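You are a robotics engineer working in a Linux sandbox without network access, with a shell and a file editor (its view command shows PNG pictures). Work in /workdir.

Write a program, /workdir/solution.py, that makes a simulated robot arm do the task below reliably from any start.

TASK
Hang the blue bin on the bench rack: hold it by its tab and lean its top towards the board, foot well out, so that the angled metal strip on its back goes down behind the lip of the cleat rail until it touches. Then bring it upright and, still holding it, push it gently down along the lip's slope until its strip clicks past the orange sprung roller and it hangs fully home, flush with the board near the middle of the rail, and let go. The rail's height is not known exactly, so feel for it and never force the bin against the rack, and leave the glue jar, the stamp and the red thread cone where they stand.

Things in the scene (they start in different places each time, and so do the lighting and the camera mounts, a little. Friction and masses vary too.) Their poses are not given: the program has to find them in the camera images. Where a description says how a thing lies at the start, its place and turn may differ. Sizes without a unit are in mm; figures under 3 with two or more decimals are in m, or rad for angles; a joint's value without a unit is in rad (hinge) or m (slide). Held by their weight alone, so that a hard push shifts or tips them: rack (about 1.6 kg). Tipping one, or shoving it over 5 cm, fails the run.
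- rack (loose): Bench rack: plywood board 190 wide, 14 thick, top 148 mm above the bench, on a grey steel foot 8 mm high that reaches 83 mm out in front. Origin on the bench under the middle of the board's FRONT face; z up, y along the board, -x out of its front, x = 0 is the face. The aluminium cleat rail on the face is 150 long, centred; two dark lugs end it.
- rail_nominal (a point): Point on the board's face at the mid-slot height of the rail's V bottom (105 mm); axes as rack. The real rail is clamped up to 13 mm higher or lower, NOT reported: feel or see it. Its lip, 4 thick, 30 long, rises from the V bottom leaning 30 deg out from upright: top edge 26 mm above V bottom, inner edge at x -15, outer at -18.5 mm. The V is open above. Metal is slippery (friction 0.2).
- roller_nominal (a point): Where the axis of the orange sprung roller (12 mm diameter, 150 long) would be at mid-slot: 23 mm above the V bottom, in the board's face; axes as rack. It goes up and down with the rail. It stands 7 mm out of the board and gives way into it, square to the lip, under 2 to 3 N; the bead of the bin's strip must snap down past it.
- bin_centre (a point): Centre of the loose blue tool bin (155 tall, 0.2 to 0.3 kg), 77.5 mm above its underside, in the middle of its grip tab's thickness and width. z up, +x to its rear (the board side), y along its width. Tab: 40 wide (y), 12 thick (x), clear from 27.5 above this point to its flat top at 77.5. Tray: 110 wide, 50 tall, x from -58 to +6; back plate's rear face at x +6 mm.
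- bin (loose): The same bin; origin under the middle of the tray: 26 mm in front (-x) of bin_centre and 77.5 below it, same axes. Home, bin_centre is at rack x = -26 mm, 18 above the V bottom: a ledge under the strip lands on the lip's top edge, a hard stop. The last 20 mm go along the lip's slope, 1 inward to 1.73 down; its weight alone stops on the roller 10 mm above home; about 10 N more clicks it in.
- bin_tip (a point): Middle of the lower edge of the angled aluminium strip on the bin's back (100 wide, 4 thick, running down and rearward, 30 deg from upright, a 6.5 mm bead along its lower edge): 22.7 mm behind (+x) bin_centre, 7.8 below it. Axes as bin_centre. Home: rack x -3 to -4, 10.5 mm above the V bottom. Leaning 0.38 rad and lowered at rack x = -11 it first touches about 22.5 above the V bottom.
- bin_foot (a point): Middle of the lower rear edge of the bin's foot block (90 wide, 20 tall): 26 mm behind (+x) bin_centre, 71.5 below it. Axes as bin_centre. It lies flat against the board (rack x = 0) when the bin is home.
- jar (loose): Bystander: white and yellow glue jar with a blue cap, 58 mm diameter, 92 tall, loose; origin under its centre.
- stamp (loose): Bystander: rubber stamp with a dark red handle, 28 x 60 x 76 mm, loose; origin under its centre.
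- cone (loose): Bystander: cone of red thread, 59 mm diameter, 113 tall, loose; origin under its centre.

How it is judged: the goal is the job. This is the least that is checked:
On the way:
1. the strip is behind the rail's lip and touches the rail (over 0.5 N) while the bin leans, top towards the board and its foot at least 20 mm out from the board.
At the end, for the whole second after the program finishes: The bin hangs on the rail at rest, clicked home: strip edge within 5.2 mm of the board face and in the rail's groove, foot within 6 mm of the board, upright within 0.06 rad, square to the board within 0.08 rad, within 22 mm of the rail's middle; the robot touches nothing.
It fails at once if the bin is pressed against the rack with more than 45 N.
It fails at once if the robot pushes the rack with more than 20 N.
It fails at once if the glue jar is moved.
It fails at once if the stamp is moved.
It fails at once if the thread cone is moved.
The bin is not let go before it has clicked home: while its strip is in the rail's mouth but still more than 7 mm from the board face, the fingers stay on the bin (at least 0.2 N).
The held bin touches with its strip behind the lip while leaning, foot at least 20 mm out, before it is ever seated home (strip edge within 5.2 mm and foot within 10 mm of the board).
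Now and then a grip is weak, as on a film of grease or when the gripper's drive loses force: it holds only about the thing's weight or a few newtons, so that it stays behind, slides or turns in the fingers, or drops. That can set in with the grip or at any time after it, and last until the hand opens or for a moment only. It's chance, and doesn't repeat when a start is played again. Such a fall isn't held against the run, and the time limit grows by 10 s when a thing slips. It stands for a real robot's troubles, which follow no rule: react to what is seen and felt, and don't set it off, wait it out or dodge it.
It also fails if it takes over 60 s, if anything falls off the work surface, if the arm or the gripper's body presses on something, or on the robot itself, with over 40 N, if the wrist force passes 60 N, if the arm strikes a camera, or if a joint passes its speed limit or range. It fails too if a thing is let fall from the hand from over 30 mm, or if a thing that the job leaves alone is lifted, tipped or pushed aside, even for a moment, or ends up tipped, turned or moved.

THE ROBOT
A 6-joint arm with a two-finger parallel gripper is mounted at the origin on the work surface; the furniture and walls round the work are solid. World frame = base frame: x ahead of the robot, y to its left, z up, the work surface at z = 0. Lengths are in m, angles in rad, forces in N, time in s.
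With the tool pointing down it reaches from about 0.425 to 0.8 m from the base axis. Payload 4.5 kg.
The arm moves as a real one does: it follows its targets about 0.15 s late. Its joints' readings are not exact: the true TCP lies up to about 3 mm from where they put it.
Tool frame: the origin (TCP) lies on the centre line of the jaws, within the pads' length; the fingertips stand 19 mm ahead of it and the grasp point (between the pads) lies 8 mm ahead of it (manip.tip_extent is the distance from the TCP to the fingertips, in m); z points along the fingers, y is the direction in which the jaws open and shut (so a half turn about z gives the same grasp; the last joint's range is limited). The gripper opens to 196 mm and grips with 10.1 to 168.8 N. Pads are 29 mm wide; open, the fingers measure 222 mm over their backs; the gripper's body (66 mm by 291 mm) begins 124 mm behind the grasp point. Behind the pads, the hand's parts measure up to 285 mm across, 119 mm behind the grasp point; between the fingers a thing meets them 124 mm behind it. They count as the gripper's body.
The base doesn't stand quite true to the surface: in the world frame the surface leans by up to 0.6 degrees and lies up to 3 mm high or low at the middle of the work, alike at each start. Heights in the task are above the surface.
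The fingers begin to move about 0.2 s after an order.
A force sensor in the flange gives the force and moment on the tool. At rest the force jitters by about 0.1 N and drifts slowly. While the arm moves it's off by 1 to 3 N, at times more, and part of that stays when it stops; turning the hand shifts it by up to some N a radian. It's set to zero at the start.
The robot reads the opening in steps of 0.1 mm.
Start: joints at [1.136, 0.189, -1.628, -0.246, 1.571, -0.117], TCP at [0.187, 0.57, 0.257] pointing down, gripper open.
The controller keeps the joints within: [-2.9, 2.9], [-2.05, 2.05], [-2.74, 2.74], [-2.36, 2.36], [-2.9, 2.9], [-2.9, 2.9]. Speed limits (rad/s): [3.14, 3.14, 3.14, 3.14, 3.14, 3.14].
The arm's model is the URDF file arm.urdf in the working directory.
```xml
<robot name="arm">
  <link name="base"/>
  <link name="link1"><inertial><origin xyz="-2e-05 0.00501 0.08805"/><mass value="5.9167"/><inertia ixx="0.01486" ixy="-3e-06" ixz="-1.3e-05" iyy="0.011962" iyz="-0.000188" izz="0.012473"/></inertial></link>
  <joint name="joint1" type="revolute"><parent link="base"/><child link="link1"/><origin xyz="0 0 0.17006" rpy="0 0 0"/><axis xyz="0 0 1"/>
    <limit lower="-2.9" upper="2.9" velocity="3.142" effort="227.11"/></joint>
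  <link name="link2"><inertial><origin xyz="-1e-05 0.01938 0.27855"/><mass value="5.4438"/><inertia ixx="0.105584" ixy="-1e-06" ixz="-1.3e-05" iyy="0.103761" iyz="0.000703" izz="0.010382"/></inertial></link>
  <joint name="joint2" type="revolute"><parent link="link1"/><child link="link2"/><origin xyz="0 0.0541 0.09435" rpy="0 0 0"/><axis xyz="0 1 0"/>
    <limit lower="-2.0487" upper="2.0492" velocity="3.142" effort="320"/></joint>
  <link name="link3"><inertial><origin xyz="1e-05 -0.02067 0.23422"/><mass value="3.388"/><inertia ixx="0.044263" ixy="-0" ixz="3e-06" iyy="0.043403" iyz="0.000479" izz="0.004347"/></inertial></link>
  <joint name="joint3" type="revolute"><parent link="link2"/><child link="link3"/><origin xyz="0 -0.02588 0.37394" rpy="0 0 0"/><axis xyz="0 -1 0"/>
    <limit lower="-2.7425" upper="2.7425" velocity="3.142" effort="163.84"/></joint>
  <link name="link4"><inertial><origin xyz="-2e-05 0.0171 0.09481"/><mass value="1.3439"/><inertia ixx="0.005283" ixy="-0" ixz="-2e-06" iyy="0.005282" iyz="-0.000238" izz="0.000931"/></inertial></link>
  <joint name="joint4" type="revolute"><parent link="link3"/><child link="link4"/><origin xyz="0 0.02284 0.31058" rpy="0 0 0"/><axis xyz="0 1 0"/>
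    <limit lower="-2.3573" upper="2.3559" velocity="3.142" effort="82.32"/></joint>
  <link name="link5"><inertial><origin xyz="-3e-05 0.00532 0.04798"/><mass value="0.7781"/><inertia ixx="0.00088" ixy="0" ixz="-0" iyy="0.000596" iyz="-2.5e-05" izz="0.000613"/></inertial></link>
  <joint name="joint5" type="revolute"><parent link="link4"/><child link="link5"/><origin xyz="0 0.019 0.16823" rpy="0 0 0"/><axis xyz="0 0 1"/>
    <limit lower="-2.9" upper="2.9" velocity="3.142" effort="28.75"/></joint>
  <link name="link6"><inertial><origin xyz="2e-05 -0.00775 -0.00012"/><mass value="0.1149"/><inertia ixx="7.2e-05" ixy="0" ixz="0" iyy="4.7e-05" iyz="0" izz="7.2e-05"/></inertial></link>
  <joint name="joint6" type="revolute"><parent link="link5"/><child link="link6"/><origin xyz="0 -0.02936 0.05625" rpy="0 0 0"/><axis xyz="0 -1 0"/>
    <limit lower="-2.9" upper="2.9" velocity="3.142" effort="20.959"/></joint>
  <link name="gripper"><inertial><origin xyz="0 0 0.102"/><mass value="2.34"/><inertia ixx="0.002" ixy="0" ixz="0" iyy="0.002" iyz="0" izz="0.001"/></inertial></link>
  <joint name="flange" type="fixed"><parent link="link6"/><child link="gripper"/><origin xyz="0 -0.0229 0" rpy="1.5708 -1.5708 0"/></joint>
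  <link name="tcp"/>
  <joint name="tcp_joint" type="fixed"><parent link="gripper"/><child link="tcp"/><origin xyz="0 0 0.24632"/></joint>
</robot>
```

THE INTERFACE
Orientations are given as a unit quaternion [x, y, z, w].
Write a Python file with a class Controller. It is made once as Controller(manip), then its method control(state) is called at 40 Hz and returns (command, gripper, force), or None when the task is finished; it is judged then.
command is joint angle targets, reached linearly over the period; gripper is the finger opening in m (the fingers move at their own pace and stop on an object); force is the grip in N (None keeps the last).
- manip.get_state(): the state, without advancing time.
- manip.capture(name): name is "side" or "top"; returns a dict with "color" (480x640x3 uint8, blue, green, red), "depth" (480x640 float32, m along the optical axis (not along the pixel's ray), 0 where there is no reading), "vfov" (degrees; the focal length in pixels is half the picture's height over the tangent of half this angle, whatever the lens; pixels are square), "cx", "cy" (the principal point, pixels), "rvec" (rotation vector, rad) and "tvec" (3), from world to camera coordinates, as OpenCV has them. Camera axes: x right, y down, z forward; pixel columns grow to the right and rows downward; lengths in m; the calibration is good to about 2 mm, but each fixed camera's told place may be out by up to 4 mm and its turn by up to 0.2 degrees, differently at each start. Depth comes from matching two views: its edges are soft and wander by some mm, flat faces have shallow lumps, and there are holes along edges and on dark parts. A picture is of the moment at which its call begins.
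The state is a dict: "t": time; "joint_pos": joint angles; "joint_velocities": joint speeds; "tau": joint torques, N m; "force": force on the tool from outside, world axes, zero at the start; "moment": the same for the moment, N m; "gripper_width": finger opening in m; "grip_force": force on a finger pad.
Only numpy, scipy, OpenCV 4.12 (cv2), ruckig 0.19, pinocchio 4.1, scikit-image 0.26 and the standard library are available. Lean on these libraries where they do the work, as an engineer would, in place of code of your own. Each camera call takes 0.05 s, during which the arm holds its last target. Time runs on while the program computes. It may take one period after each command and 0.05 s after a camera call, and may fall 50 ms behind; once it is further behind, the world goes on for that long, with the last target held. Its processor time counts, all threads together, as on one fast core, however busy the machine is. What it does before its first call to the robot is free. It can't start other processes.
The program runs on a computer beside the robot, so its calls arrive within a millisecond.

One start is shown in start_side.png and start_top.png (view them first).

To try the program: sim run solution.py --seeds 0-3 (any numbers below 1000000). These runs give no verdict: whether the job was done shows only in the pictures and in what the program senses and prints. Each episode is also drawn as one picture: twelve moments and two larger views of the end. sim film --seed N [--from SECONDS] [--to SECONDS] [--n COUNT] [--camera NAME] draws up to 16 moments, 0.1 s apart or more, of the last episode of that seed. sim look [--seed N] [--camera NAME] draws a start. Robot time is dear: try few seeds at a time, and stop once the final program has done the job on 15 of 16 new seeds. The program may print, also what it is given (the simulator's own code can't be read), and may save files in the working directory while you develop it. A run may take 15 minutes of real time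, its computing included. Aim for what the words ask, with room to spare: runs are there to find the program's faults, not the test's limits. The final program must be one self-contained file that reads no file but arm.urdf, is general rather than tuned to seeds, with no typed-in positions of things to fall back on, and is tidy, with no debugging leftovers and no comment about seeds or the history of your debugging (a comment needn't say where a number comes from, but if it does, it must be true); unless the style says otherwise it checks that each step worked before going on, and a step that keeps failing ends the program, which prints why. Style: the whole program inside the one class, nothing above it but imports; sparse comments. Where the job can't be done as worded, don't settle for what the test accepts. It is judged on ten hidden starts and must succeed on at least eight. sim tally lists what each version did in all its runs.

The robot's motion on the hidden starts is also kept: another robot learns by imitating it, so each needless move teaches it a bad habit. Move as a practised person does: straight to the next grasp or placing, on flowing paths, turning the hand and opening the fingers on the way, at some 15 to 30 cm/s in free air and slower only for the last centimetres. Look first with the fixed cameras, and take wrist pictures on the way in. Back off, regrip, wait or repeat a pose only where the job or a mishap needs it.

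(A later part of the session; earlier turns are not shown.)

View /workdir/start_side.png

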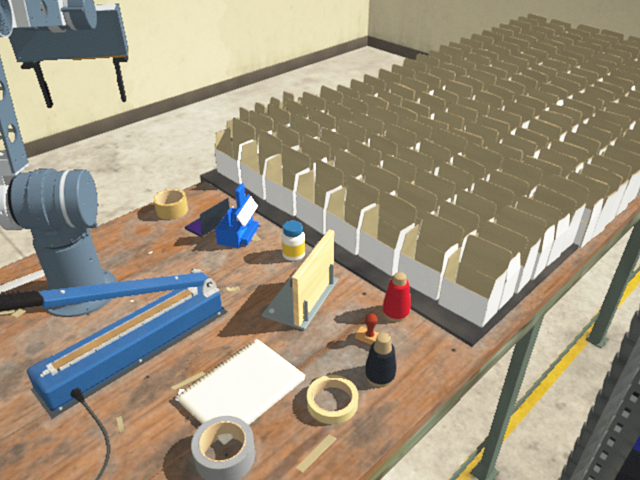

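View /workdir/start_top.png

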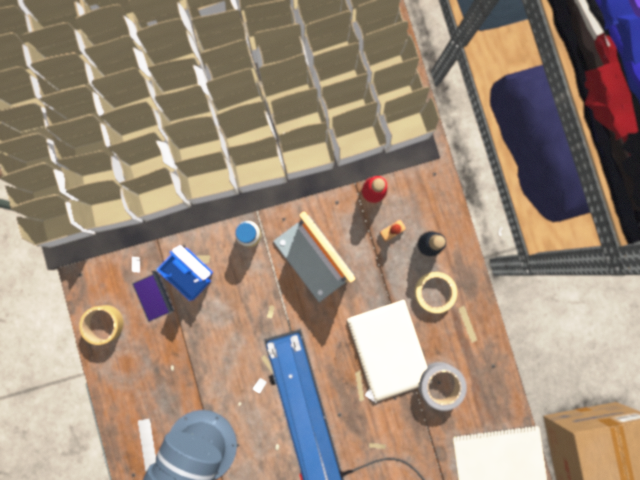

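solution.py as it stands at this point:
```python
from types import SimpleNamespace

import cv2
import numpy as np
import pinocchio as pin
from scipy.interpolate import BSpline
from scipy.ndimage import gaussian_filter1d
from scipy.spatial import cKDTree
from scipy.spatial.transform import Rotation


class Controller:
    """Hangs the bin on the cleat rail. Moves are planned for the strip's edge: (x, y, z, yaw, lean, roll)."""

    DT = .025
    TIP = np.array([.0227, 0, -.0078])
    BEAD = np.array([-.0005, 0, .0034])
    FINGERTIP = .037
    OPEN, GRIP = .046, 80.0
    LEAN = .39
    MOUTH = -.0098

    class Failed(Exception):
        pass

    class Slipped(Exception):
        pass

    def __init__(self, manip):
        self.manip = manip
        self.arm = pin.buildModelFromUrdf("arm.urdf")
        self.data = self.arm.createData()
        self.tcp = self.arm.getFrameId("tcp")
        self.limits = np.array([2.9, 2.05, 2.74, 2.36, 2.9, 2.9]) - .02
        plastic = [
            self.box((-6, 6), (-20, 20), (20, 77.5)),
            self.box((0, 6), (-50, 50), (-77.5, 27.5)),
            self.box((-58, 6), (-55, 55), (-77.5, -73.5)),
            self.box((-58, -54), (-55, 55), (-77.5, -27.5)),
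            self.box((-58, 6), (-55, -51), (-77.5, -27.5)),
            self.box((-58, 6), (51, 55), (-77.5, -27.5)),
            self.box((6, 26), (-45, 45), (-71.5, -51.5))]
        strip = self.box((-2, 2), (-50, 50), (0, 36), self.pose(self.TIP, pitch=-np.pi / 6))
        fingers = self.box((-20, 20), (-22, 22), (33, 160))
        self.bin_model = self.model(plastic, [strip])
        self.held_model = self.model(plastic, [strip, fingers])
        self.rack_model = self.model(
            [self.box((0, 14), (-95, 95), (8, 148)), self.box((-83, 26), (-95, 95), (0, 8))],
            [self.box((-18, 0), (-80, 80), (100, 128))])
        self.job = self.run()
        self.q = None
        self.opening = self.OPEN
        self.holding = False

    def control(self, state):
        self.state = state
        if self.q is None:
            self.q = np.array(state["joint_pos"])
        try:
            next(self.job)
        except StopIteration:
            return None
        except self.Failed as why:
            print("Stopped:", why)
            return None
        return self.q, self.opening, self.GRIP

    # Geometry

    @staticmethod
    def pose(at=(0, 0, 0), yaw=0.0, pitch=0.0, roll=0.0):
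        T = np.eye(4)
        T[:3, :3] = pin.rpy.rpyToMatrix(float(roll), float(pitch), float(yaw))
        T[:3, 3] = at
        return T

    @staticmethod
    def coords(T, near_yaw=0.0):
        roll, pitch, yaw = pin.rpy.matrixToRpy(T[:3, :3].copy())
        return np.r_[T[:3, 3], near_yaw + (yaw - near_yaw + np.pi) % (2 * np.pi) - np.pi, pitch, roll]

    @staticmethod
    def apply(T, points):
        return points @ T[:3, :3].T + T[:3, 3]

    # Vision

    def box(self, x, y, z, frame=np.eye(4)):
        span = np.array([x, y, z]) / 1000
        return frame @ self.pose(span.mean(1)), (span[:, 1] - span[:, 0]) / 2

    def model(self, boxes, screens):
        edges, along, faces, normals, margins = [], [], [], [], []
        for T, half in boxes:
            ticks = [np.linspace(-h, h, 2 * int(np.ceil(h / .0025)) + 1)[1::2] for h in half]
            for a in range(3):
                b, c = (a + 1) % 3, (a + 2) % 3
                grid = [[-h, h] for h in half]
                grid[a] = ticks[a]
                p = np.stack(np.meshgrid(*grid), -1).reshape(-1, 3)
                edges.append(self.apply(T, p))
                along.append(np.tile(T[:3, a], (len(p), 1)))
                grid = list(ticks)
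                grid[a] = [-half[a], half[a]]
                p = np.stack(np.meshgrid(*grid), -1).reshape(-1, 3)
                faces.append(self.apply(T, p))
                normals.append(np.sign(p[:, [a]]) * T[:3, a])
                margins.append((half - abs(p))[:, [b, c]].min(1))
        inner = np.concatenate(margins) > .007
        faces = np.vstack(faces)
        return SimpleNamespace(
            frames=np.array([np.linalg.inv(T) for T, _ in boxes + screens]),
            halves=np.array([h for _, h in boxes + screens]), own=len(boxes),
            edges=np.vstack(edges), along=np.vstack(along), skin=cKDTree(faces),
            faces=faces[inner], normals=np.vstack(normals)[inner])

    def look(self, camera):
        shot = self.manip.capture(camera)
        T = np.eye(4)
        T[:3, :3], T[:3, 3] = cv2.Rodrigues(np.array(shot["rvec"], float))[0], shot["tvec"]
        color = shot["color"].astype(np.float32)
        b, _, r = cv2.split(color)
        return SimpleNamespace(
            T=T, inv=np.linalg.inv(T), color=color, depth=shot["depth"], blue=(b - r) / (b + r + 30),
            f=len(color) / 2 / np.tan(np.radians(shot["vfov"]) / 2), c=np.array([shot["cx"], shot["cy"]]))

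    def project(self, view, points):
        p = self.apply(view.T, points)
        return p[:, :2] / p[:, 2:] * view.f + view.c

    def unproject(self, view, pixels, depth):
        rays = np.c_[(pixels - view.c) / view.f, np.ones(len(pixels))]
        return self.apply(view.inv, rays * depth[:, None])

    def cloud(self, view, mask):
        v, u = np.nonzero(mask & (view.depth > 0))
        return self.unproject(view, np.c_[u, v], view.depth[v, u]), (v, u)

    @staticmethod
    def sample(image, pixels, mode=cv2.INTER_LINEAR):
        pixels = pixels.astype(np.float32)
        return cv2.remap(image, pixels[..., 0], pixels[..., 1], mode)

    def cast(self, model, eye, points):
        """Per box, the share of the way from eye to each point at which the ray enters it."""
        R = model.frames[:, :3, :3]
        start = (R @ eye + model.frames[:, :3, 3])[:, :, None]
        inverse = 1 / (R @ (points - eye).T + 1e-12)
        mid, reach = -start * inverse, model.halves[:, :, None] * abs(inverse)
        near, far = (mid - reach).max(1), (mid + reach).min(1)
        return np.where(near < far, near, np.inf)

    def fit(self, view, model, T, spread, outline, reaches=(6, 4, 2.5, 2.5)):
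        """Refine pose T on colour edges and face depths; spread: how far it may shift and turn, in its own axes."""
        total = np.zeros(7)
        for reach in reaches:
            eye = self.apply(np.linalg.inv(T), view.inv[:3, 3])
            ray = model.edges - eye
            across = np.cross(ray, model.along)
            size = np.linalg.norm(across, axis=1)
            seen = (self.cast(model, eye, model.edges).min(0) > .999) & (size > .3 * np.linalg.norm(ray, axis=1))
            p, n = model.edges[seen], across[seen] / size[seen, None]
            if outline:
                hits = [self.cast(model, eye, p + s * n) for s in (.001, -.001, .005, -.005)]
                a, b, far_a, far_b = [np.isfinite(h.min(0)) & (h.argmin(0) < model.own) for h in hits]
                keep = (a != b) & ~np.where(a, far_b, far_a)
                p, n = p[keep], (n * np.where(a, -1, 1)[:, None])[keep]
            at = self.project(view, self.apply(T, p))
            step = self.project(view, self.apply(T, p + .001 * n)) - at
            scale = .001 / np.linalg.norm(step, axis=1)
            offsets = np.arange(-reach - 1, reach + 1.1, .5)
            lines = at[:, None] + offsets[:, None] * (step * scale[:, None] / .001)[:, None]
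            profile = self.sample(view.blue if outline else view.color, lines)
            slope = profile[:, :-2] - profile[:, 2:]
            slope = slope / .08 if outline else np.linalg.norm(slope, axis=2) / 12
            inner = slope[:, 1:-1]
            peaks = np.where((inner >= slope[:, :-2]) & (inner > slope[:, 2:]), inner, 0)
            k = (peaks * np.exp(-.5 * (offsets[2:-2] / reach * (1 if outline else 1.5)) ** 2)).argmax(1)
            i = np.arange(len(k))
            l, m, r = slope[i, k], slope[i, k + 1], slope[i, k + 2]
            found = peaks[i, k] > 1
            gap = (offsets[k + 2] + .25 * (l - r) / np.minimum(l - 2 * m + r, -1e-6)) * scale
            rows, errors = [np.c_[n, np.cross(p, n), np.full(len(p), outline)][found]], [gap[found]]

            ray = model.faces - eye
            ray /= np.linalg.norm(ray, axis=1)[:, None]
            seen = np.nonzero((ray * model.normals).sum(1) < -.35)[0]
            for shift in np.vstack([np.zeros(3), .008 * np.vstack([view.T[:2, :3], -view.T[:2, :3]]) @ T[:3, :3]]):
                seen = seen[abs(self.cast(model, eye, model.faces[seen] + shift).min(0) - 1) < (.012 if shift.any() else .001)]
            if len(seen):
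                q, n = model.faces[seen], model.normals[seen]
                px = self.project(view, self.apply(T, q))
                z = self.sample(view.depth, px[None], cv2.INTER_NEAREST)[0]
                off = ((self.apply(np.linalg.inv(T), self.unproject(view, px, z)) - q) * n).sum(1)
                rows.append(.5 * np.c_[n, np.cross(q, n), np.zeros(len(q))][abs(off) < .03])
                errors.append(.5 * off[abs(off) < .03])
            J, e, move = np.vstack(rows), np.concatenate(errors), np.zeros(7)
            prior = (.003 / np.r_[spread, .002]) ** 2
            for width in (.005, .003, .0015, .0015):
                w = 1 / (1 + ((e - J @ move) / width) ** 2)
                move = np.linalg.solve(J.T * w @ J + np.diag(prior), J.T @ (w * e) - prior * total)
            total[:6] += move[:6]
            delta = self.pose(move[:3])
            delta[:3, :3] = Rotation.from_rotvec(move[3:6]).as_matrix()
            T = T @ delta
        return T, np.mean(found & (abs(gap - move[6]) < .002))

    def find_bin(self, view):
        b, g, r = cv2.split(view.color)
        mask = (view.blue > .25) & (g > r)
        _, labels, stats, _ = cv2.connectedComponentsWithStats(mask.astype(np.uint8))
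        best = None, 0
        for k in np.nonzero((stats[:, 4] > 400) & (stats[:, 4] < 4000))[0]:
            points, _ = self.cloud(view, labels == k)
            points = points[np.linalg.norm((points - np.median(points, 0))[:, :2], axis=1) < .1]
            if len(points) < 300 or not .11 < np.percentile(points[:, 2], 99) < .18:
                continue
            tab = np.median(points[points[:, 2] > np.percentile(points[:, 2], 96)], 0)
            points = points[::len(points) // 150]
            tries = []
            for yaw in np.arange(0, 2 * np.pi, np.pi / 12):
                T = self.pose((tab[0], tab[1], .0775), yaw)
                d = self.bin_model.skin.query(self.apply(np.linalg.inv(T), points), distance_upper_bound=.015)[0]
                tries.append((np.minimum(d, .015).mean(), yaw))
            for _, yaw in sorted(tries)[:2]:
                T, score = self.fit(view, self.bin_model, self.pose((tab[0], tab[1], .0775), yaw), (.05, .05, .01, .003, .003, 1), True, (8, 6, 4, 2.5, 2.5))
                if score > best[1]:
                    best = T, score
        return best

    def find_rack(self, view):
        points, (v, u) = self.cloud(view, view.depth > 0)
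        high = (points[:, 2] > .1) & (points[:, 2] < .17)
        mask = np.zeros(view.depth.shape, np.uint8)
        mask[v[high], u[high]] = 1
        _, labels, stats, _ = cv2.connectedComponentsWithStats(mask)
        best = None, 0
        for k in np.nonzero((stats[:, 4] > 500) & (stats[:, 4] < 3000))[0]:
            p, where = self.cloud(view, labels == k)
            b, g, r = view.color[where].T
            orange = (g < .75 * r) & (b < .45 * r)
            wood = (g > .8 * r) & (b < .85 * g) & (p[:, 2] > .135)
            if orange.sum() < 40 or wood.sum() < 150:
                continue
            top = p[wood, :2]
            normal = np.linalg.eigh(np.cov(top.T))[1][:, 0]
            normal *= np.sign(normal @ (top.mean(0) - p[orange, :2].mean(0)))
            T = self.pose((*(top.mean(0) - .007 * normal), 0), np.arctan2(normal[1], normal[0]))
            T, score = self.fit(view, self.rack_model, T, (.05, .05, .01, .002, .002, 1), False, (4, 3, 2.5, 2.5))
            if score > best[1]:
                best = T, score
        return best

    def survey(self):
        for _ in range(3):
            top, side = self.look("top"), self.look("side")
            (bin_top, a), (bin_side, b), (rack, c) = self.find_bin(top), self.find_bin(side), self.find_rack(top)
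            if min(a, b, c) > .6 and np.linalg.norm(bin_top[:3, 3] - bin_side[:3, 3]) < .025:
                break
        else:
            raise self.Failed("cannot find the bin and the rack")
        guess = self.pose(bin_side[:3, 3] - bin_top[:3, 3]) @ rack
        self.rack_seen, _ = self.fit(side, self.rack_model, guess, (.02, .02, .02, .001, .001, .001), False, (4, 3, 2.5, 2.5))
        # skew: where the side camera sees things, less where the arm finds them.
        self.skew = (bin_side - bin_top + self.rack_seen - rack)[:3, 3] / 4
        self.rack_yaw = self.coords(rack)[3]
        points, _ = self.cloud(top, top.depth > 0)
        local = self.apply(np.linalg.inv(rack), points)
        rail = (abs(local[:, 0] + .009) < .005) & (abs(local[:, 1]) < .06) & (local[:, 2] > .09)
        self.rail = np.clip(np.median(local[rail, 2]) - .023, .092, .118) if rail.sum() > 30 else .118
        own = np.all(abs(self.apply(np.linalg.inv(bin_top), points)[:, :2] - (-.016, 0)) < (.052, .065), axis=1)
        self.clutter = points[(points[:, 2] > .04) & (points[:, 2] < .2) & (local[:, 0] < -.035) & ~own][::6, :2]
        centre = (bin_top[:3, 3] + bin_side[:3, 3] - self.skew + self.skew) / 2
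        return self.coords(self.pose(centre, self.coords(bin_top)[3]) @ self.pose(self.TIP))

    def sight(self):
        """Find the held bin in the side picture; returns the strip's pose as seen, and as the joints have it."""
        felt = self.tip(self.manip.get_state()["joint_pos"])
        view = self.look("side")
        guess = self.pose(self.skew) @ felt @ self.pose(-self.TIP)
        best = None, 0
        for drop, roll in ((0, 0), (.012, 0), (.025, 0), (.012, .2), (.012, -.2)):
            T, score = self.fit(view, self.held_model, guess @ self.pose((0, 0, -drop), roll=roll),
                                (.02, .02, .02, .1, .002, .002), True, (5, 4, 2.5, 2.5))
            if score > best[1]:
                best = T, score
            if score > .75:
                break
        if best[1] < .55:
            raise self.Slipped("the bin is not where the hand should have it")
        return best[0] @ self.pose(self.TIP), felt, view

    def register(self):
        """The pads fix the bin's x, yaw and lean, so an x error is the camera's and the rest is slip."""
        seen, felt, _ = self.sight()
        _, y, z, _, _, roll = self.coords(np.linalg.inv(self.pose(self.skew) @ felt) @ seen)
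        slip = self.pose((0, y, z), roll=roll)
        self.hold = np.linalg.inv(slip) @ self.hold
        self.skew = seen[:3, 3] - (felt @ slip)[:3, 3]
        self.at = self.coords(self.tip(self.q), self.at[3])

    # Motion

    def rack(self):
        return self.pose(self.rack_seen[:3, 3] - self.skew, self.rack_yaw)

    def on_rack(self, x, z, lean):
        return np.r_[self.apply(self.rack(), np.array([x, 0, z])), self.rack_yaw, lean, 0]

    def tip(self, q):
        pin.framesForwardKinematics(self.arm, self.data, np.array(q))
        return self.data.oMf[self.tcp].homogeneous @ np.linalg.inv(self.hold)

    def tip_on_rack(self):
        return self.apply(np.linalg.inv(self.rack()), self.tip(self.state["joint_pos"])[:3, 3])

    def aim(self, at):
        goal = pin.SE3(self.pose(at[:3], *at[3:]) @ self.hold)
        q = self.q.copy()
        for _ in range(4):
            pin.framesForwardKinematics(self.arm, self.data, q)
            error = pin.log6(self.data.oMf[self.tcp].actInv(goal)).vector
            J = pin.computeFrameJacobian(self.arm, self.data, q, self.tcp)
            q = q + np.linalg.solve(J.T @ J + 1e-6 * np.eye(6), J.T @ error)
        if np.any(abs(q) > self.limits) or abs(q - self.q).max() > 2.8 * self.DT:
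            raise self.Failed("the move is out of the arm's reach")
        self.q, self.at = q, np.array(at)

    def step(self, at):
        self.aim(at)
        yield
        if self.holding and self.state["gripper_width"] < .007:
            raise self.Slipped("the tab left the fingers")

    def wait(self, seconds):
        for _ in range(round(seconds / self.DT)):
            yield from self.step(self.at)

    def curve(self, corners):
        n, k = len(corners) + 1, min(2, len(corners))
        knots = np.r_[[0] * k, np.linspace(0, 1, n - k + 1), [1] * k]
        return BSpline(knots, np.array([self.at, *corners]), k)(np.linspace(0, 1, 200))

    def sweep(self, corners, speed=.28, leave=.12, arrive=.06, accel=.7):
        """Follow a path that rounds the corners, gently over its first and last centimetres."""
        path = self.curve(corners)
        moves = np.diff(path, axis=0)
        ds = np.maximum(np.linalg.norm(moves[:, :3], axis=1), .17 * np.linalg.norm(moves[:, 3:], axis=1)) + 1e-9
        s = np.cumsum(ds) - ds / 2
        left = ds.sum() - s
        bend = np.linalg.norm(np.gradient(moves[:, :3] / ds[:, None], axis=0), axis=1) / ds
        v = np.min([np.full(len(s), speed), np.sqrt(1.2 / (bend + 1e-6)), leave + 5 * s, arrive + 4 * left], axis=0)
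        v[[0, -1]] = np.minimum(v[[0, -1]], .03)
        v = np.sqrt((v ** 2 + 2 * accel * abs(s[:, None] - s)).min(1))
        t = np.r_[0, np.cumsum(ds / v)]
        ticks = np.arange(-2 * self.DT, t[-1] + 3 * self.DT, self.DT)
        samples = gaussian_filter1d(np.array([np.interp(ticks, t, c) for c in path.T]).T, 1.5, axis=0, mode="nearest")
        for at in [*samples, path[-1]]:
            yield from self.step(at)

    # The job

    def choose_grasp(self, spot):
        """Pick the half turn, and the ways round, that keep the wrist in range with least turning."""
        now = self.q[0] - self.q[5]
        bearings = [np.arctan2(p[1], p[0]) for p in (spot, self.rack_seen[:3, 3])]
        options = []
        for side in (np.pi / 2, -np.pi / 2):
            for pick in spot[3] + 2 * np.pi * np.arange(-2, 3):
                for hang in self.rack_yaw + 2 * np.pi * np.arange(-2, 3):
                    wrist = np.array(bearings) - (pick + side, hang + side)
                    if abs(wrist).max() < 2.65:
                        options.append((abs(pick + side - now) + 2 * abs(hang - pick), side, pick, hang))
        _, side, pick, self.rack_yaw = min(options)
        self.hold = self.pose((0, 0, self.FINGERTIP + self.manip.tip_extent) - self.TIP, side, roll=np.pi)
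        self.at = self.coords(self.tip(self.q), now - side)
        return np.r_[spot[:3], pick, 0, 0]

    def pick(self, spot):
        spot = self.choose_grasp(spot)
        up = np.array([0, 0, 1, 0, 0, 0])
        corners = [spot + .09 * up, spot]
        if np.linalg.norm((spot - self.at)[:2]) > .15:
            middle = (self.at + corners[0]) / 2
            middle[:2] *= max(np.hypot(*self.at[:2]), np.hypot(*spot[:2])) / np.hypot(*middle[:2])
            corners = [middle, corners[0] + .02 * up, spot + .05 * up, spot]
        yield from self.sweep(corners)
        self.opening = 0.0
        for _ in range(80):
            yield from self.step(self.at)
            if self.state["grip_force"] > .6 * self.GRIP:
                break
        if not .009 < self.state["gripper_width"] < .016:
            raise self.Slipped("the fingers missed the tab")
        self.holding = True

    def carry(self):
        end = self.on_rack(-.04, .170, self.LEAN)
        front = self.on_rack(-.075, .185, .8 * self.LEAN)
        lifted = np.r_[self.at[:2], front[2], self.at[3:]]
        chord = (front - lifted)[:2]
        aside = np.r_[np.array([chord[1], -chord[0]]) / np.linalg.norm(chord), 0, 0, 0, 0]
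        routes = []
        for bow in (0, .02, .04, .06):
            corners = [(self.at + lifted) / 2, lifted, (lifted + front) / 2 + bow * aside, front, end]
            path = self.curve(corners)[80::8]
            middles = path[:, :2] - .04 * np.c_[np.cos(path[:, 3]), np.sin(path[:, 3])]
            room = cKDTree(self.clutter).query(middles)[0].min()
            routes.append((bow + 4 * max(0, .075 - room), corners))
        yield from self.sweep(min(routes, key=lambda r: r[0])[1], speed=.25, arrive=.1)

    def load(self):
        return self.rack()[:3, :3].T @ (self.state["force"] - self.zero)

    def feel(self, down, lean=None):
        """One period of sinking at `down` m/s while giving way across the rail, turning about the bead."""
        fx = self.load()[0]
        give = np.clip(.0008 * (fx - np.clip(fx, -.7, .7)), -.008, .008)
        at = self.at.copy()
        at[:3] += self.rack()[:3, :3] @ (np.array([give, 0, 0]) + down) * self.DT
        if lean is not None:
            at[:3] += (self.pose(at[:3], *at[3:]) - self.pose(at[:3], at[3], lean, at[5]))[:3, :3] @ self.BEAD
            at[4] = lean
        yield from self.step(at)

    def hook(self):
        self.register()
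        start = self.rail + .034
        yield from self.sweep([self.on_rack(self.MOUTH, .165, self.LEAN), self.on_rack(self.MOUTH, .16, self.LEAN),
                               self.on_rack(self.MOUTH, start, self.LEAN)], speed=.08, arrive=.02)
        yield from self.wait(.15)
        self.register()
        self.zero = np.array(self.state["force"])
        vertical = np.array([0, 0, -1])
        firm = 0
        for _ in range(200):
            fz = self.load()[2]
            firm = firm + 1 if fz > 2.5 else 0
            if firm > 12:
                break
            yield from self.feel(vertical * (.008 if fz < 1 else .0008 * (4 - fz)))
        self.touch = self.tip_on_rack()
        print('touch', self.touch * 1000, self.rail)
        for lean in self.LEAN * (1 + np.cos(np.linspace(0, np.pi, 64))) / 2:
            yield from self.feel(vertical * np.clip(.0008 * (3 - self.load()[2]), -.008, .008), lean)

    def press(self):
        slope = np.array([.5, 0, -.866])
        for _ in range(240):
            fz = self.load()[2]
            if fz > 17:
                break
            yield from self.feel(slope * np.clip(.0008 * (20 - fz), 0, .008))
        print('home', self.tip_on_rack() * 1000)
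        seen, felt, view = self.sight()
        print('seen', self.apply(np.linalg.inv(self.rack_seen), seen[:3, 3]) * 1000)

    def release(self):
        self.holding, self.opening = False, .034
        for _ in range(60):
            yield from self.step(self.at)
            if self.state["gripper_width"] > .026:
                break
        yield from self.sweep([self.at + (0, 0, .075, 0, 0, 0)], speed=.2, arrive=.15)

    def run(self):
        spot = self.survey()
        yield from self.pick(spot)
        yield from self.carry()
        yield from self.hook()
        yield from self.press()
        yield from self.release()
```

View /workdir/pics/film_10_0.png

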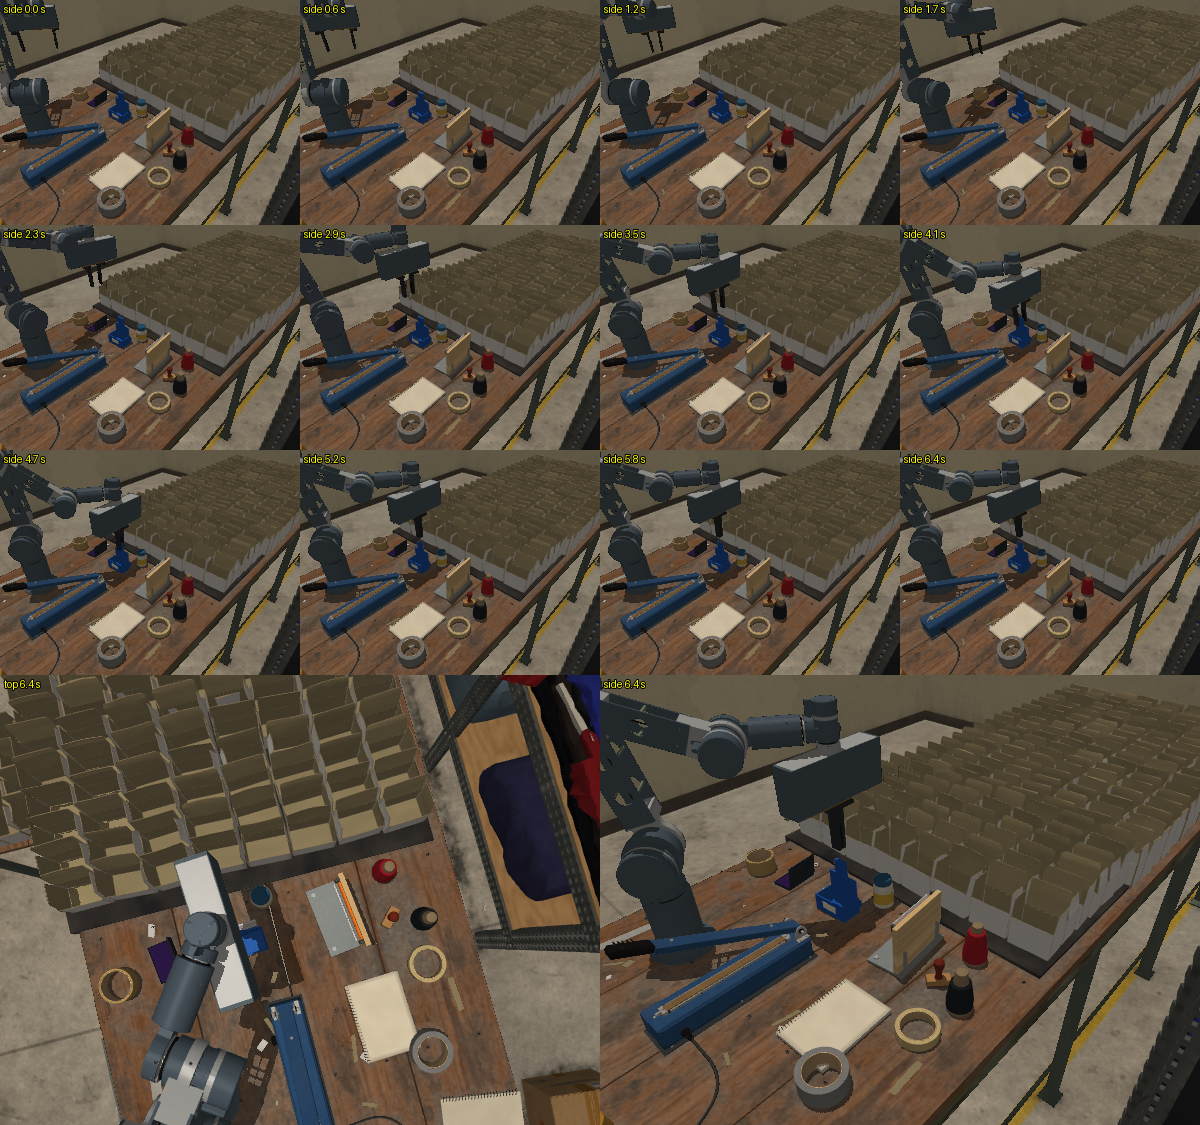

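```bash
cd /workdir; python3 - <<'E'
s=open('vis.txt').read()
s=s.replace("from types import","from collections import deque\nfrom types import")
s=s.replace("""    FINGERTIP = .037
    OPEN, GRIP = .046, 80.0
    LEAN = .39
    MOUTH = -.0098
""","""    FINGERTIP = .038
    WIDE, NARROW, GRIP = .046, .022, 80.0
    LEAN = .39
    UP = np.array([0, 0, 1, 0, 0, 0])
    # The strip's edge on the rack: x, and height over the V bottom.
    MOUTH, POCKET, HOME = -.0098, np.array([-.0105, .022]), np.array([-.0033, .0105])
""")
s=s.replace("class Slipped(","class Mishap(")
s=s.replace("self.opening = self.OPEN\n","self.forces = deque(maxlen=14)\n        self.opening = self.WIDE\n")
s=s.replace("        self.state = state\n","        self.state = state\n        self.forces.append(np.r_[state[\"force\"], state[\"moment\"]])\n")
s=s.replace('        self.tcp = self.arm.getFrameId("tcp")\n','        self.tcp, self.flange = self.arm.getFrameId("tcp"), self.arm.getFrameId("gripper")\n')
open('vis.txt','w').write(s)
E
cat > mot.txt <<'E'

    def survey(self):
        for _ in range(3):
            top, side = self.look("top"), self.look("side")
            (bin_top, a), (bin_side, b), (rack, c) = self.find_bin(top), self.find_bin(side), self.find_rack(top)
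            if min(a, b, c) > .6 and np.linalg.norm((bin_side - bin_top)[:3, 3]) < .025:
                break
        else:
            raise self.Failed("cannot find the bin and the rack")
        self.rack_seen = self.pose((bin_side - bin_top)[:3, 3]) @ rack
        self.rack_yaw = self.coords(rack)[3]
        self.track_rack(side, .001)
        # Where the side camera sees things, less where the top camera does, and less where the arm finds them.
        self.parallax = (bin_side - bin_top + self.rack_seen - rack)[:3, 3] / 2
        self.skew = self.parallax / 2

        points, _ = self.cloud(top, top.depth > 0)
        local = self.apply(np.linalg.inv(rack), points)
        rail = (abs(local[:, 0] + .009) < .005) & (abs(local[:, 1]) < .06) & (local[:, 2] > .09)
        self.rail = np.clip(np.median(local[rail, 2]) - .021, .092, .118) if rail.sum() > 30 else .118
        own = np.all(abs(self.apply(np.linalg.inv(bin_top), points)[:, :2] - (-.016, 0)) < (.05, .063), axis=1)
        near = np.linalg.norm(points - (bin_top + rack)[:3, 3] / 2, axis=1) < .35
        self.clutter = points[near & ~own & (points[:, 2] > .02)][::8]
        return self.coords(self.pose((bin_top + bin_side)[:3, 3] / 2, self.coords(bin_top)[3]) @ self.pose(self.TIP))

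    def track_rack(self, side, turn):
        T, score = self.fit(side, self.rack_model, self.rack_seen, (.02, .02, .02, .001, .001, turn), False, (4, 3, 2.5, 2.5))
        if score < .4:
            raise self.Failed("cannot make out the rack in the side picture")
        self.rack_seen = T

    def register(self):
        """Measure the held bin against the rack in one picture; returns where the strip's edge is on the rack."""
        felt = self.tip(self.manip.get_state()["joint_pos"])
        view = self.look("side")
        expected = self.pose(self.skew) @ felt
        best = None, 0
        for drop, roll in ((0, 0), (.012, 0), (-.01, 0), (.025, 0), (.012, .15), (.012, -.15)):
            guess = expected @ self.pose((0, 0, -drop), roll=roll) @ self.pose(-self.TIP)
            T, score = self.fit(view, self.held_model, guess, (.02, .02, .02, .003, .002, .002), True, (5, 4, 2.5, 2.5))
            if score > best[1] + .03:
                best = T @ self.pose(self.TIP), score
            if score > .8:
                break
        seen, score = best
        if score < .55:
            raise self.Mishap("the bin has turned in the fingers")
        # The pads fix the bin's x, yaw and lean, so an error in x is the camera's and the rest is slip.
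        _, y, z, _, _, roll = self.coords(np.linalg.inv(expected) @ seen)
        slip = self.pose((0, y, z), roll=roll)
        self.hold = np.linalg.inv(slip) @ self.hold
        self.skew = (seen - felt @ slip)[:3, 3]
        self.at = self.coords(self.tip(self.q), self.at[3])
        return self.apply(np.linalg.inv(self.rack()), (felt @ slip)[:3, 3])

    # Motion

    def rack(self):
        return self.pose(self.rack_seen[:3, 3] - self.skew, self.rack_yaw)

    def on_rack(self, x, z, lean):
        return np.r_[self.apply(self.rack(), np.array([x, 0, z])), self.rack_yaw, lean, 0]

    def tip(self, q):
        pin.framesForwardKinematics(self.arm, self.data, np.array(q))
        return self.data.oMf[self.tcp].homogeneous @ np.linalg.inv(self.hold)

    def tip_on_rack(self):
        return self.apply(np.linalg.inv(self.rack()), self.tip(self.state["joint_pos"])[:3, 3])

    def step(self, at):
        goal = pin.SE3(self.pose(at[:3], *at[3:]) @ self.hold)
        q = self.q.copy()
        for _ in range(4):
            pin.framesForwardKinematics(self.arm, self.data, q)
            error = pin.log6(self.data.oMf[self.tcp].actInv(goal)).vector
            J = pin.computeFrameJacobian(self.arm, self.data, q, self.tcp)
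            q = q + np.linalg.solve(J.T @ J + 1e-6 * np.eye(6), J.T @ error)
        if np.any(abs(q) > self.limits) or abs(q - self.q).max() > 2.8 * self.DT:
            raise self.Failed("the move is out of the arm's reach")
        self.q, self.at = q, np.array(at)
        yield
        if self.holding and self.state["gripper_width"] < .007:
            self.holding = False
            raise self.Mishap("the tab slid out of the fingers")

    def wait(self, seconds, until=lambda: False):
        for _ in range(round(seconds / self.DT)):
            yield from self.step(self.at)
            if until():
                return True
        return False

    def relax(self):
        self.at = self.coords(self.tip(self.state["joint_pos"]), self.at[3])

    def curve(self, corners):
        n, k = len(corners) + 1, min(2, len(corners))
        knots = np.r_[[0] * k, np.linspace(0, 1, n - k + 1), [1] * k]
        return BSpline(knots, np.array([self.at, *corners]), k)(np.linspace(0, 1, 200))

    def sweep(self, corners, speed=.28, arrive=.06):
        """Follow a path that rounds the corners, gently over its first and last centimetres."""
        path = self.curve(corners)
        moves = np.diff(path, axis=0)
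        ds = np.maximum(np.linalg.norm(moves[:, :3], axis=1), .15 * np.linalg.norm(moves[:, 3:], axis=1)) + 1e-9
        s = np.cumsum(ds) - ds / 2
        bend = np.linalg.norm(np.gradient(moves[:, :3] / ds[:, None], axis=0), axis=1) / ds
        v = np.min([np.full(len(s), speed), np.sqrt(1.2 / (bend + 1e-6)), arrive + 4 * (ds.sum() - s)], axis=0)
        v[[0, -1]] = np.minimum(v[[0, -1]], .03)
        v = np.sqrt((v ** 2 + 1.4 * abs(s[:, None] - s)).min(1))
        t = np.r_[0, np.cumsum(ds / v)]
        ticks = np.arange(-2 * self.DT, t[-1] + 3 * self.DT, self.DT)
        samples = np.array([np.interp(ticks, t, c) for c in path.T]).T
        self.forces.clear()
        for at in [*gaussian_filter1d(samples, 1.5, axis=0, mode="nearest"), path[-1]]:
            yield from self.step(at)
            if np.linalg.norm((self.forces[-1] - self.forces[0])[:3]) > 14 and len(self.forces) == self.forces.maxlen:
                self.relax()
                raise self.Mishap("bumped into something")

    def tare(self):
        self.zero = np.median(self.forces, axis=0)

    def load(self):
        """Contact force and moment about the strip's edge, in the rack's axes."""
        wrench = np.mean(list(self.forces)[-2:], axis=0) - self.zero
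        lever = self.tip(self.state["joint_pos"])[:3, 3] - self.data.oMf[self.flange].translation
        R = self.rack()[:3, :3]
        return wrench[:3] @ R, (wrench[3:] - np.cross(lever, wrench[:3])) @ R

    def feel(self, push, speed=.008, inward=0.0, lean=None):
        """One period of sinking towards a force, giving way across the rail and in roll; leans about the bead."""
        force, moment = self.load()
        sink = np.clip(.0008 * (push - force[2]), -speed, speed)
        if force[2] < 1:
            sink = speed
        give = np.clip(.001 * (force[0] - np.clip(force[0], -.6, .6)), -.01, .01)
        at = self.at.copy()
        at[:3] += self.rack()[:3, :3] @ (give + inward * sink, 0, -sink) * self.DT
        if force[2] > 5:
            at[5] += np.clip(.15 * (moment[0] - np.clip(moment[0], -.25, .25)), -.1, .1) * self.DT
        if lean is not None:
            at[:3] += (self.pose(at[:3], *at[3:]) - self.pose(at[:3], at[3], lean, at[5]))[:3, :3] @ self.BEAD
            at[4] = lean
        yield from self.step(at)

    def lower(self, floor, speed):
        """Sink until something bears on the bin, or the strip's edge is down to `floor` on the rack."""
        self.tare()
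        while self.tip_on_rack()[2] > floor:
            yield from self.step(self.at - speed * self.DT * self.UP)
            if self.load()[0][2] > 1.4:
                return True
            if self.load()[0][2] < .5:
                self.tare()
        return False

    # The job

    def choose_grasp(self, spot):
        """Pick the half turn, and the ways round, that keep the wrist in range with the least turning."""
        now = self.q[0] - self.q[5]
        bearings = np.array([np.arctan2(p[1], p[0]) for p in (spot, self.rack_seen[:3, 3])])
        turns = 2 * np.pi * np.arange(-2, 3)
        options = [(abs(pick + side - now) + 2 * abs(hang - pick), side, pick, hang)
                   for side in (np.pi / 2, -np.pi / 2) for pick in spot[3] + turns for hang in self.rack_yaw + turns
                   if abs(bearings - (pick + side, hang + side)).max() < 2.65]
        _, side, pick, self.rack_yaw = min(options)
        self.hold = self.pose((0, 0, self.FINGERTIP + self.manip.tip_extent) - self.TIP, side, roll=np.pi)
        self.at = self.coords(self.tip(self.q), now - side)
        return np.r_[spot[:3], pick, spot[4:]]

    def pick(self, spot):
        spot = self.choose_grasp(spot)
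        distance = np.linalg.norm((spot - self.at)[:2])
        above = spot + .055 * self.UP
        if distance > .3:
            middle = (self.at + above) / 2 + .03 * self.UP
            middle[:2] *= max(np.hypot(*self.at[:2]), np.hypot(*spot[:2])) / np.hypot(*middle[:2])
            corners = [middle, above + .045 * self.UP, above]
        elif distance > .008 or abs(spot[3] - self.at[3]) > .15:
            height = max(self.at[2], above[2] + .02)
            corners = [np.r_[self.at[:2], height, self.at[3:]], np.r_[spot[:2], height, spot[3:]], above]
        else:
            corners = [np.r_[spot[:2], min(self.at[2], above[2]), spot[3:]]]
        yield from self.sweep([*corners, spot])
        self.opening = 0.0
        yield from self.wait(1.0, lambda: self.state["grip_force"] > .6 * self.GRIP)
        if not .009 < self.state["gripper_width"] < .016 or self.state["grip_force"] < .3 * self.GRIP:
            raise self.Mishap("no firm grip on the tab")
        self.holding = True

    def crowding(self, path):
        """Cost of the bin's passing close to things, or over them, along a path."""
        cost = 0
        for at in path[::8]:
            p = self.apply(np.linalg.inv(self.pose(at[:3], *at[3:])), self.clutter)
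            beside = np.linalg.norm(np.maximum(abs(p[:, :2] - (-.039, 0)) - (.043, .055), 0), axis=1)
            clear = np.maximum(beside, -.07 - p[:, 2])
            cost += 10 * max(0, .03 - clear.min(initial=1)) + .3 * max(0, .02 - beside.min(initial=1))
        return cost

    def carry(self):
        self.stand = self.at.copy()
        front, end = self.on_rack(-.07, .178, .75 * self.LEAN), self.on_rack(-.017, .165, self.LEAN)
        x, y, _ = self.tip_on_rack()
        out = self.rack()[:2, 0] * (max(0, x + .07) if abs(y) < .18 else 0)
        routes = []
        for height in (.06, .125):
            lifted = np.r_[self.at[:2] - out, self.at[2] + height, self.at[3:]]
            half = np.r_[lifted[:2], self.at[2] + height / 2, self.at[3:]]
            for bow in (0, .03, .06):
                middle = (lifted + front) / 2
                middle[:2] -= bow * self.rack()[:2, 0]
                middle[2], middle[4] = max(middle[2], .165), .15 * self.LEAN
                corners = [half, lifted, middle, front, end]
                path = self.curve(corners)
                routes.append((np.linalg.norm(np.diff(path[:, :3], axis=0), axis=1).sum() + self.crowding(path), corners))
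        self.route = min(routes, key=lambda route: route[0])[1]
        yield from self.sweep(self.route, speed=.25, arrive=.08)

    def hook(self):
        """Lower the leaning strip behind the lip until it lies between lip and roller."""
        for _ in range(3):
            self.register()
            over = self.on_rack(self.MOUTH, .156, self.LEAN)
            start = self.on_rack(self.MOUTH, self.rail + self.POCKET[1] + .007, self.LEAN)
            yield from self.sweep([over, start], speed=.08, arrive=.02)
            if (yield from self.lower(self.rail + .002, .008)):
                settled = 0
                for _ in range(80):
                    yield from self.feel(2.8, .004)
                    force, _ = self.load()
                    settled = settled + 1 if force[2] > 1.5 and abs(force[0]) < 1.2 else 0
                    if settled > 4 or self.tip_on_rack()[0] < -.016:
                        break
                x, _, z = self.register()
                if abs(x - self.POCKET[0]) < .004 and abs(z - self.POCKET[1] - self.rail) < .012:
                    self.rail = z - self.POCKET[1]
                    return
            print("The strip did not land behind the lip; trying again.")
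            yield from self.sweep([self.at + .02 * self.UP, self.on_rack(-.017, .165, self.LEAN)], speed=.08)
        raise self.Failed("cannot get the strip behind the lip")

    def straighten(self):
        for lean in self.at[4] * (1 + np.cos(np.linspace(0, np.pi, 56))) / 2:
            yield from self.feel(2.0, .003, lean=lean)

    def press(self):
        """Push down the lip's slope to the hard stop, and see that the bin has come home."""
        for limit in (13, 20, 26):
            floor = self.rail + self.HOME[1] - .04
            for _ in range(320):
                x, _, z = self.tip_on_rack()
                if self.load()[0][2] > limit or z < floor:
                    break
                yield from self.feel(limit + 5, inward=.577 if z > self.rail + self.HOME[1] else 0)
            stopped = self.load()[0][2] > limit
            self.relax()
            yield from self.step(self.at)
            x, y, z = self.register()
            short = np.array([-.5, .866]) @ ((x, z - self.rail) - self.HOME)
            if stopped and short < .005 and abs(x - self.HOME[0]) < .005 and abs(y) < .02:
                return
        raise self.Failed("the bin does not click home")

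    def release(self, opening):
        self.holding, self.opening = False, opening
        if not (yield from self.wait(1.5, lambda: self.state["gripper_width"] > .018)):
            raise self.Failed("the fingers do not open")
        yield from self.sweep([self.at + .065 * self.UP], speed=.2, arrive=.15)

    def put_back(self):
        out = self.on_rack(-.07, .19, self.at[4])
        near_rack = self.tip_on_rack()[0] > -.06
        above = self.stand + .045 * self.UP
        corners = [self.at + .03 * self.UP, out, self.route[2] + .02 * self.UP] if near_rack else []
        yield from self.sweep([*corners, np.r_[above[:2], max(self.at[2], above[2]), above[3:]], above], speed=.2)
        yield from self.lower(.06, .02)
        yield from self.release(self.WIDE)

    def recover(self):
        """Free the hand and find the bin again; returns its pose, and whether it sits on the rail."""
        if self.holding:
            yield from self.put_back()
        self.opening = self.WIDE
        yield from self.wait(.5)
        for _ in range(3):
            side, top = self.look("side"), self.look("top")
            hung = self.on_rack(-.007, self.rail + .016, 0)
            guess = self.pose(hung[:3] + self.skew, hung[3]) @ self.pose(-self.TIP)
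            found = [(*self.fit(side, self.bin_model, guess, (.02, .02, .02, .003, .02, .003), True), self.skew, True),
                     (*self.find_bin(side), self.skew, False), (*self.find_bin(top), self.skew - self.parallax, False)]
            T, score, skew, on_rail = max(found, key=lambda f: f[1])
            if score > .7:
                return self.coords(self.pose(-skew) @ T @ self.pose(self.TIP)) * (1, 1, 1, 1, on_rail, 0), on_rail
            yield from self.sweep([self.at + .04 * self.UP])
        raise self.Failed("the bin has fallen over or out of sight")

    def run(self):
        spot, on_rail = self.survey(), False
        for _ in range(5):
            try:
                if spot is None:
                    spot, on_rail = yield from self.recover()
                self.opening = self.NARROW + .004 if on_rail else self.WIDE
                yield from self.pick(spot)
                if on_rail:
                    yield from self.wait(.3)
                    self.tare()
                else:
                    yield from self.carry()
                    yield from self.hook()
                yield from self.straighten()
                yield from self.press()
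                yield from self.release(self.NARROW)
                return
            except self.Mishap as what:
                print("Mishap:", what)
                spot = None
        raise self.Failed("too many mishaps")
E
cat vis.txt mot.txt > solution.py
python3 - <<'E'
s=open('/workdir/devtail.txt').read()
a=s.index("    def sight"); b=s.index("    def control")
s=s[:a]+'''    def fit(s,*a):
        r=super().fit(*a); s.sc=r[1]; return r
    def register(s):
        h=s.hold.copy(); rail=s.rail; r=super().register(); e=s.coords(h@np.linalg.inv(s.hold))
        print('  reg %.2f sc%.2f slip'%(s.state['t'],s.sc),e[[1,2,5]]*1000,'skew',s.skew*1000,'on rack',r*1000,'z-rail %.1f rail %.1f roll %.3f'%((r[2]-rail)*1000,rail*1000,s.at[5])); return r
'''+s[b:]
s=s.replace("if ph.split('/')[0]!=s.last: s.last=ph.split('/')[0]; print('%.2f'%st['t'],s.last)","if ph.split('/')[0]!=s.last: s.last=ph.split('/')[0]; s.ph.append('%.1f %s'%(st['t'],s.last))")
s=s.replace("s.log=[];","s.log=[]; s.ph=[];").replace("        if r is None:\n","        if r is None:\n            print(', '.join(s.ph), '| min grip', min([l[7] for l in s.log if l[1][:4] in('carr','hook','stra','pres')]+[99]))\n")
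open('/workdir/devtail.txt','w').write(s)
E
cat solution.py devtail.txt > dev.py; sim run dev.py --seeds 0,2,3,4 || sim run dev.py --seeds 2-5
```

```text
seed 0: ran (14.55 s, 0.1 s of it while the program computed)
  peaks (forces smoothed over 0.04 s; joint_speed as a share of its limit): {'wrist_N': 13.32, 'joint_speed': 0.4}
  printed:
    logs/dcf729.pkl
      reg 6.67 sc0.92 slip [-0.2 -1.9  0.3] skew [-3.1  1.7 -1.7] on rack [-23.2  -0.6 164.5] z-rail 51.9 rail 112.6 roll 0.000
      reg 9.12 sc0.57 slip [-0.9  2.1  0.1] skew [-2.8  1.  -2. ] on rack [ -9.1  -1.2 135.7] z-rail 23.1 rail 112.6 roll 0.000
      reg 12.22 sc0.39 slip [-0.9 -1.2  0.2] skew [-3.2  2.1 -2. ] on rack [ -2.4  -1.5 122.7] z-rail 9.0 rail 113.7 roll 0.001
    0.0 pick, 4.5 carry, 6.7 hook, 9.1 straighten, 10.6 press, 12.2 release, 13.2  | min grip 70.53638935089111
seed 2: ran (15.09 s, 0.12 s of it while the program computed)
  peaks (forces smoothed over 0.04 s; joint_speed as a share of its limit): {'wrist_N': 13.43, 'joint_speed': 0.49}
  printed:
    logs/639cdc.pkl
      reg 7.84 sc0.91 slip [ 2.6 -1.4  0.3] skew [-2.5  1.4  5.1] on rack [-22.3   2.1 164.5] z-rail 59.2 rail 105.3 roll 0.000
      reg 9.74 sc0.45 slip [0.6 0.5 0.1] skew [-2.4  1.2  5. ] on rack [-10.1   0.4 130.6] z-rail 25.3 rail 105.3 roll 0.000
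      reg 12.77 sc0.44 slip [-0.3  0.6  0.2] skew [-2.9  2.3  5. ] on rack [ -3.4   0.2 119. ] z-rail 10.4 rail 108.6 roll -0.000
    0.0 pick, 4.8 carry, 7.8 hook, 9.7 straighten, 11.2 press, 12.8 release, 13.8  | min grip 73.06799054145813
seed 3: ran (15.06 s, 0.11 s of it while the program computed)
  peaks (forces smoothed over 0.04 s; joint_speed as a share of its limit): {'wrist_N': 12.14, 'joint_speed': 0.46}
  printed:
    logs/572955.pkl
      reg 6.91 sc0.97 slip [3.6 0.6 0.5] skew [ 0.4 -1.1 -2.1] on rack [-19.4   3.7 165.8] z-rail 72.8 rail 92.9 roll 0.001
      reg 9.63 sc0.94 slip [-0.  -0.   0.6] skew [ 0.5 -1.2 -2.1] on rack [-10.7  -0.1 115.1] z-rail 22.1 rail 92.9 roll 0.001
      reg 12.73 sc0.66 slip [-0.3 -0.3 -0. ] skew [ 0.2 -0.8 -2.1] on rack [ -3.6  -0.3 103.1] z-rail 10.0 rail 93.1 roll 0.000
    0.0 pick, 4.7 carry, 6.9 hook, 9.6 straighten, 11.1 press, 12.7 release, 13.8  | min grip 72.47731804847717
seed 4: ran (14.47 s, 0.12 s of it while the program computed)
  peaks (forces smoothed over 0.04 s; joint_speed as a share of its limit): {'wrist_N': 17.85, 'joint_speed': 0.36}
  printed:
    logs/14d39e.pkl
      reg 6.78 sc0.94 slip [-4.9 -1.9  0.3] skew [0.6 0.3 0.1] on rack [-23.5  -5.2 164.5] z-rail 59.8 rail 104.7 roll 0.000
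      reg 9.00 sc0.47 slip [0.7 1.3 0.4] skew [ 0.8 -0.1 -0. ] on rack [-10.9   0.6 131.6] z-rail 26.9 rail 104.7 roll -0.000
      reg 12.15 sc0.47 slip [-0.1 -2.3  0.1] skew [-0.4  2.6 -0. ] on rack [ -7.1   0.6 115.1] z-rail 5.5 rail 109.6 roll -0.000
    0.0 pick, 4.4 carry, 6.8 hook, 9.0 straighten, 10.4 press, 12.2 release, 13.2  | min grip 69.36476826667786
seed 0 drawn, picture: /workdir/pics/film_14_0.png
seed 2 drawn, picture: /workdir/pics/film_14_2.png
seed 3 drawn, picture: /workdir/pics/film_14_3.png
seed 4 drawn, picture: /workdir/pics/film_14_4.png
4 run
```

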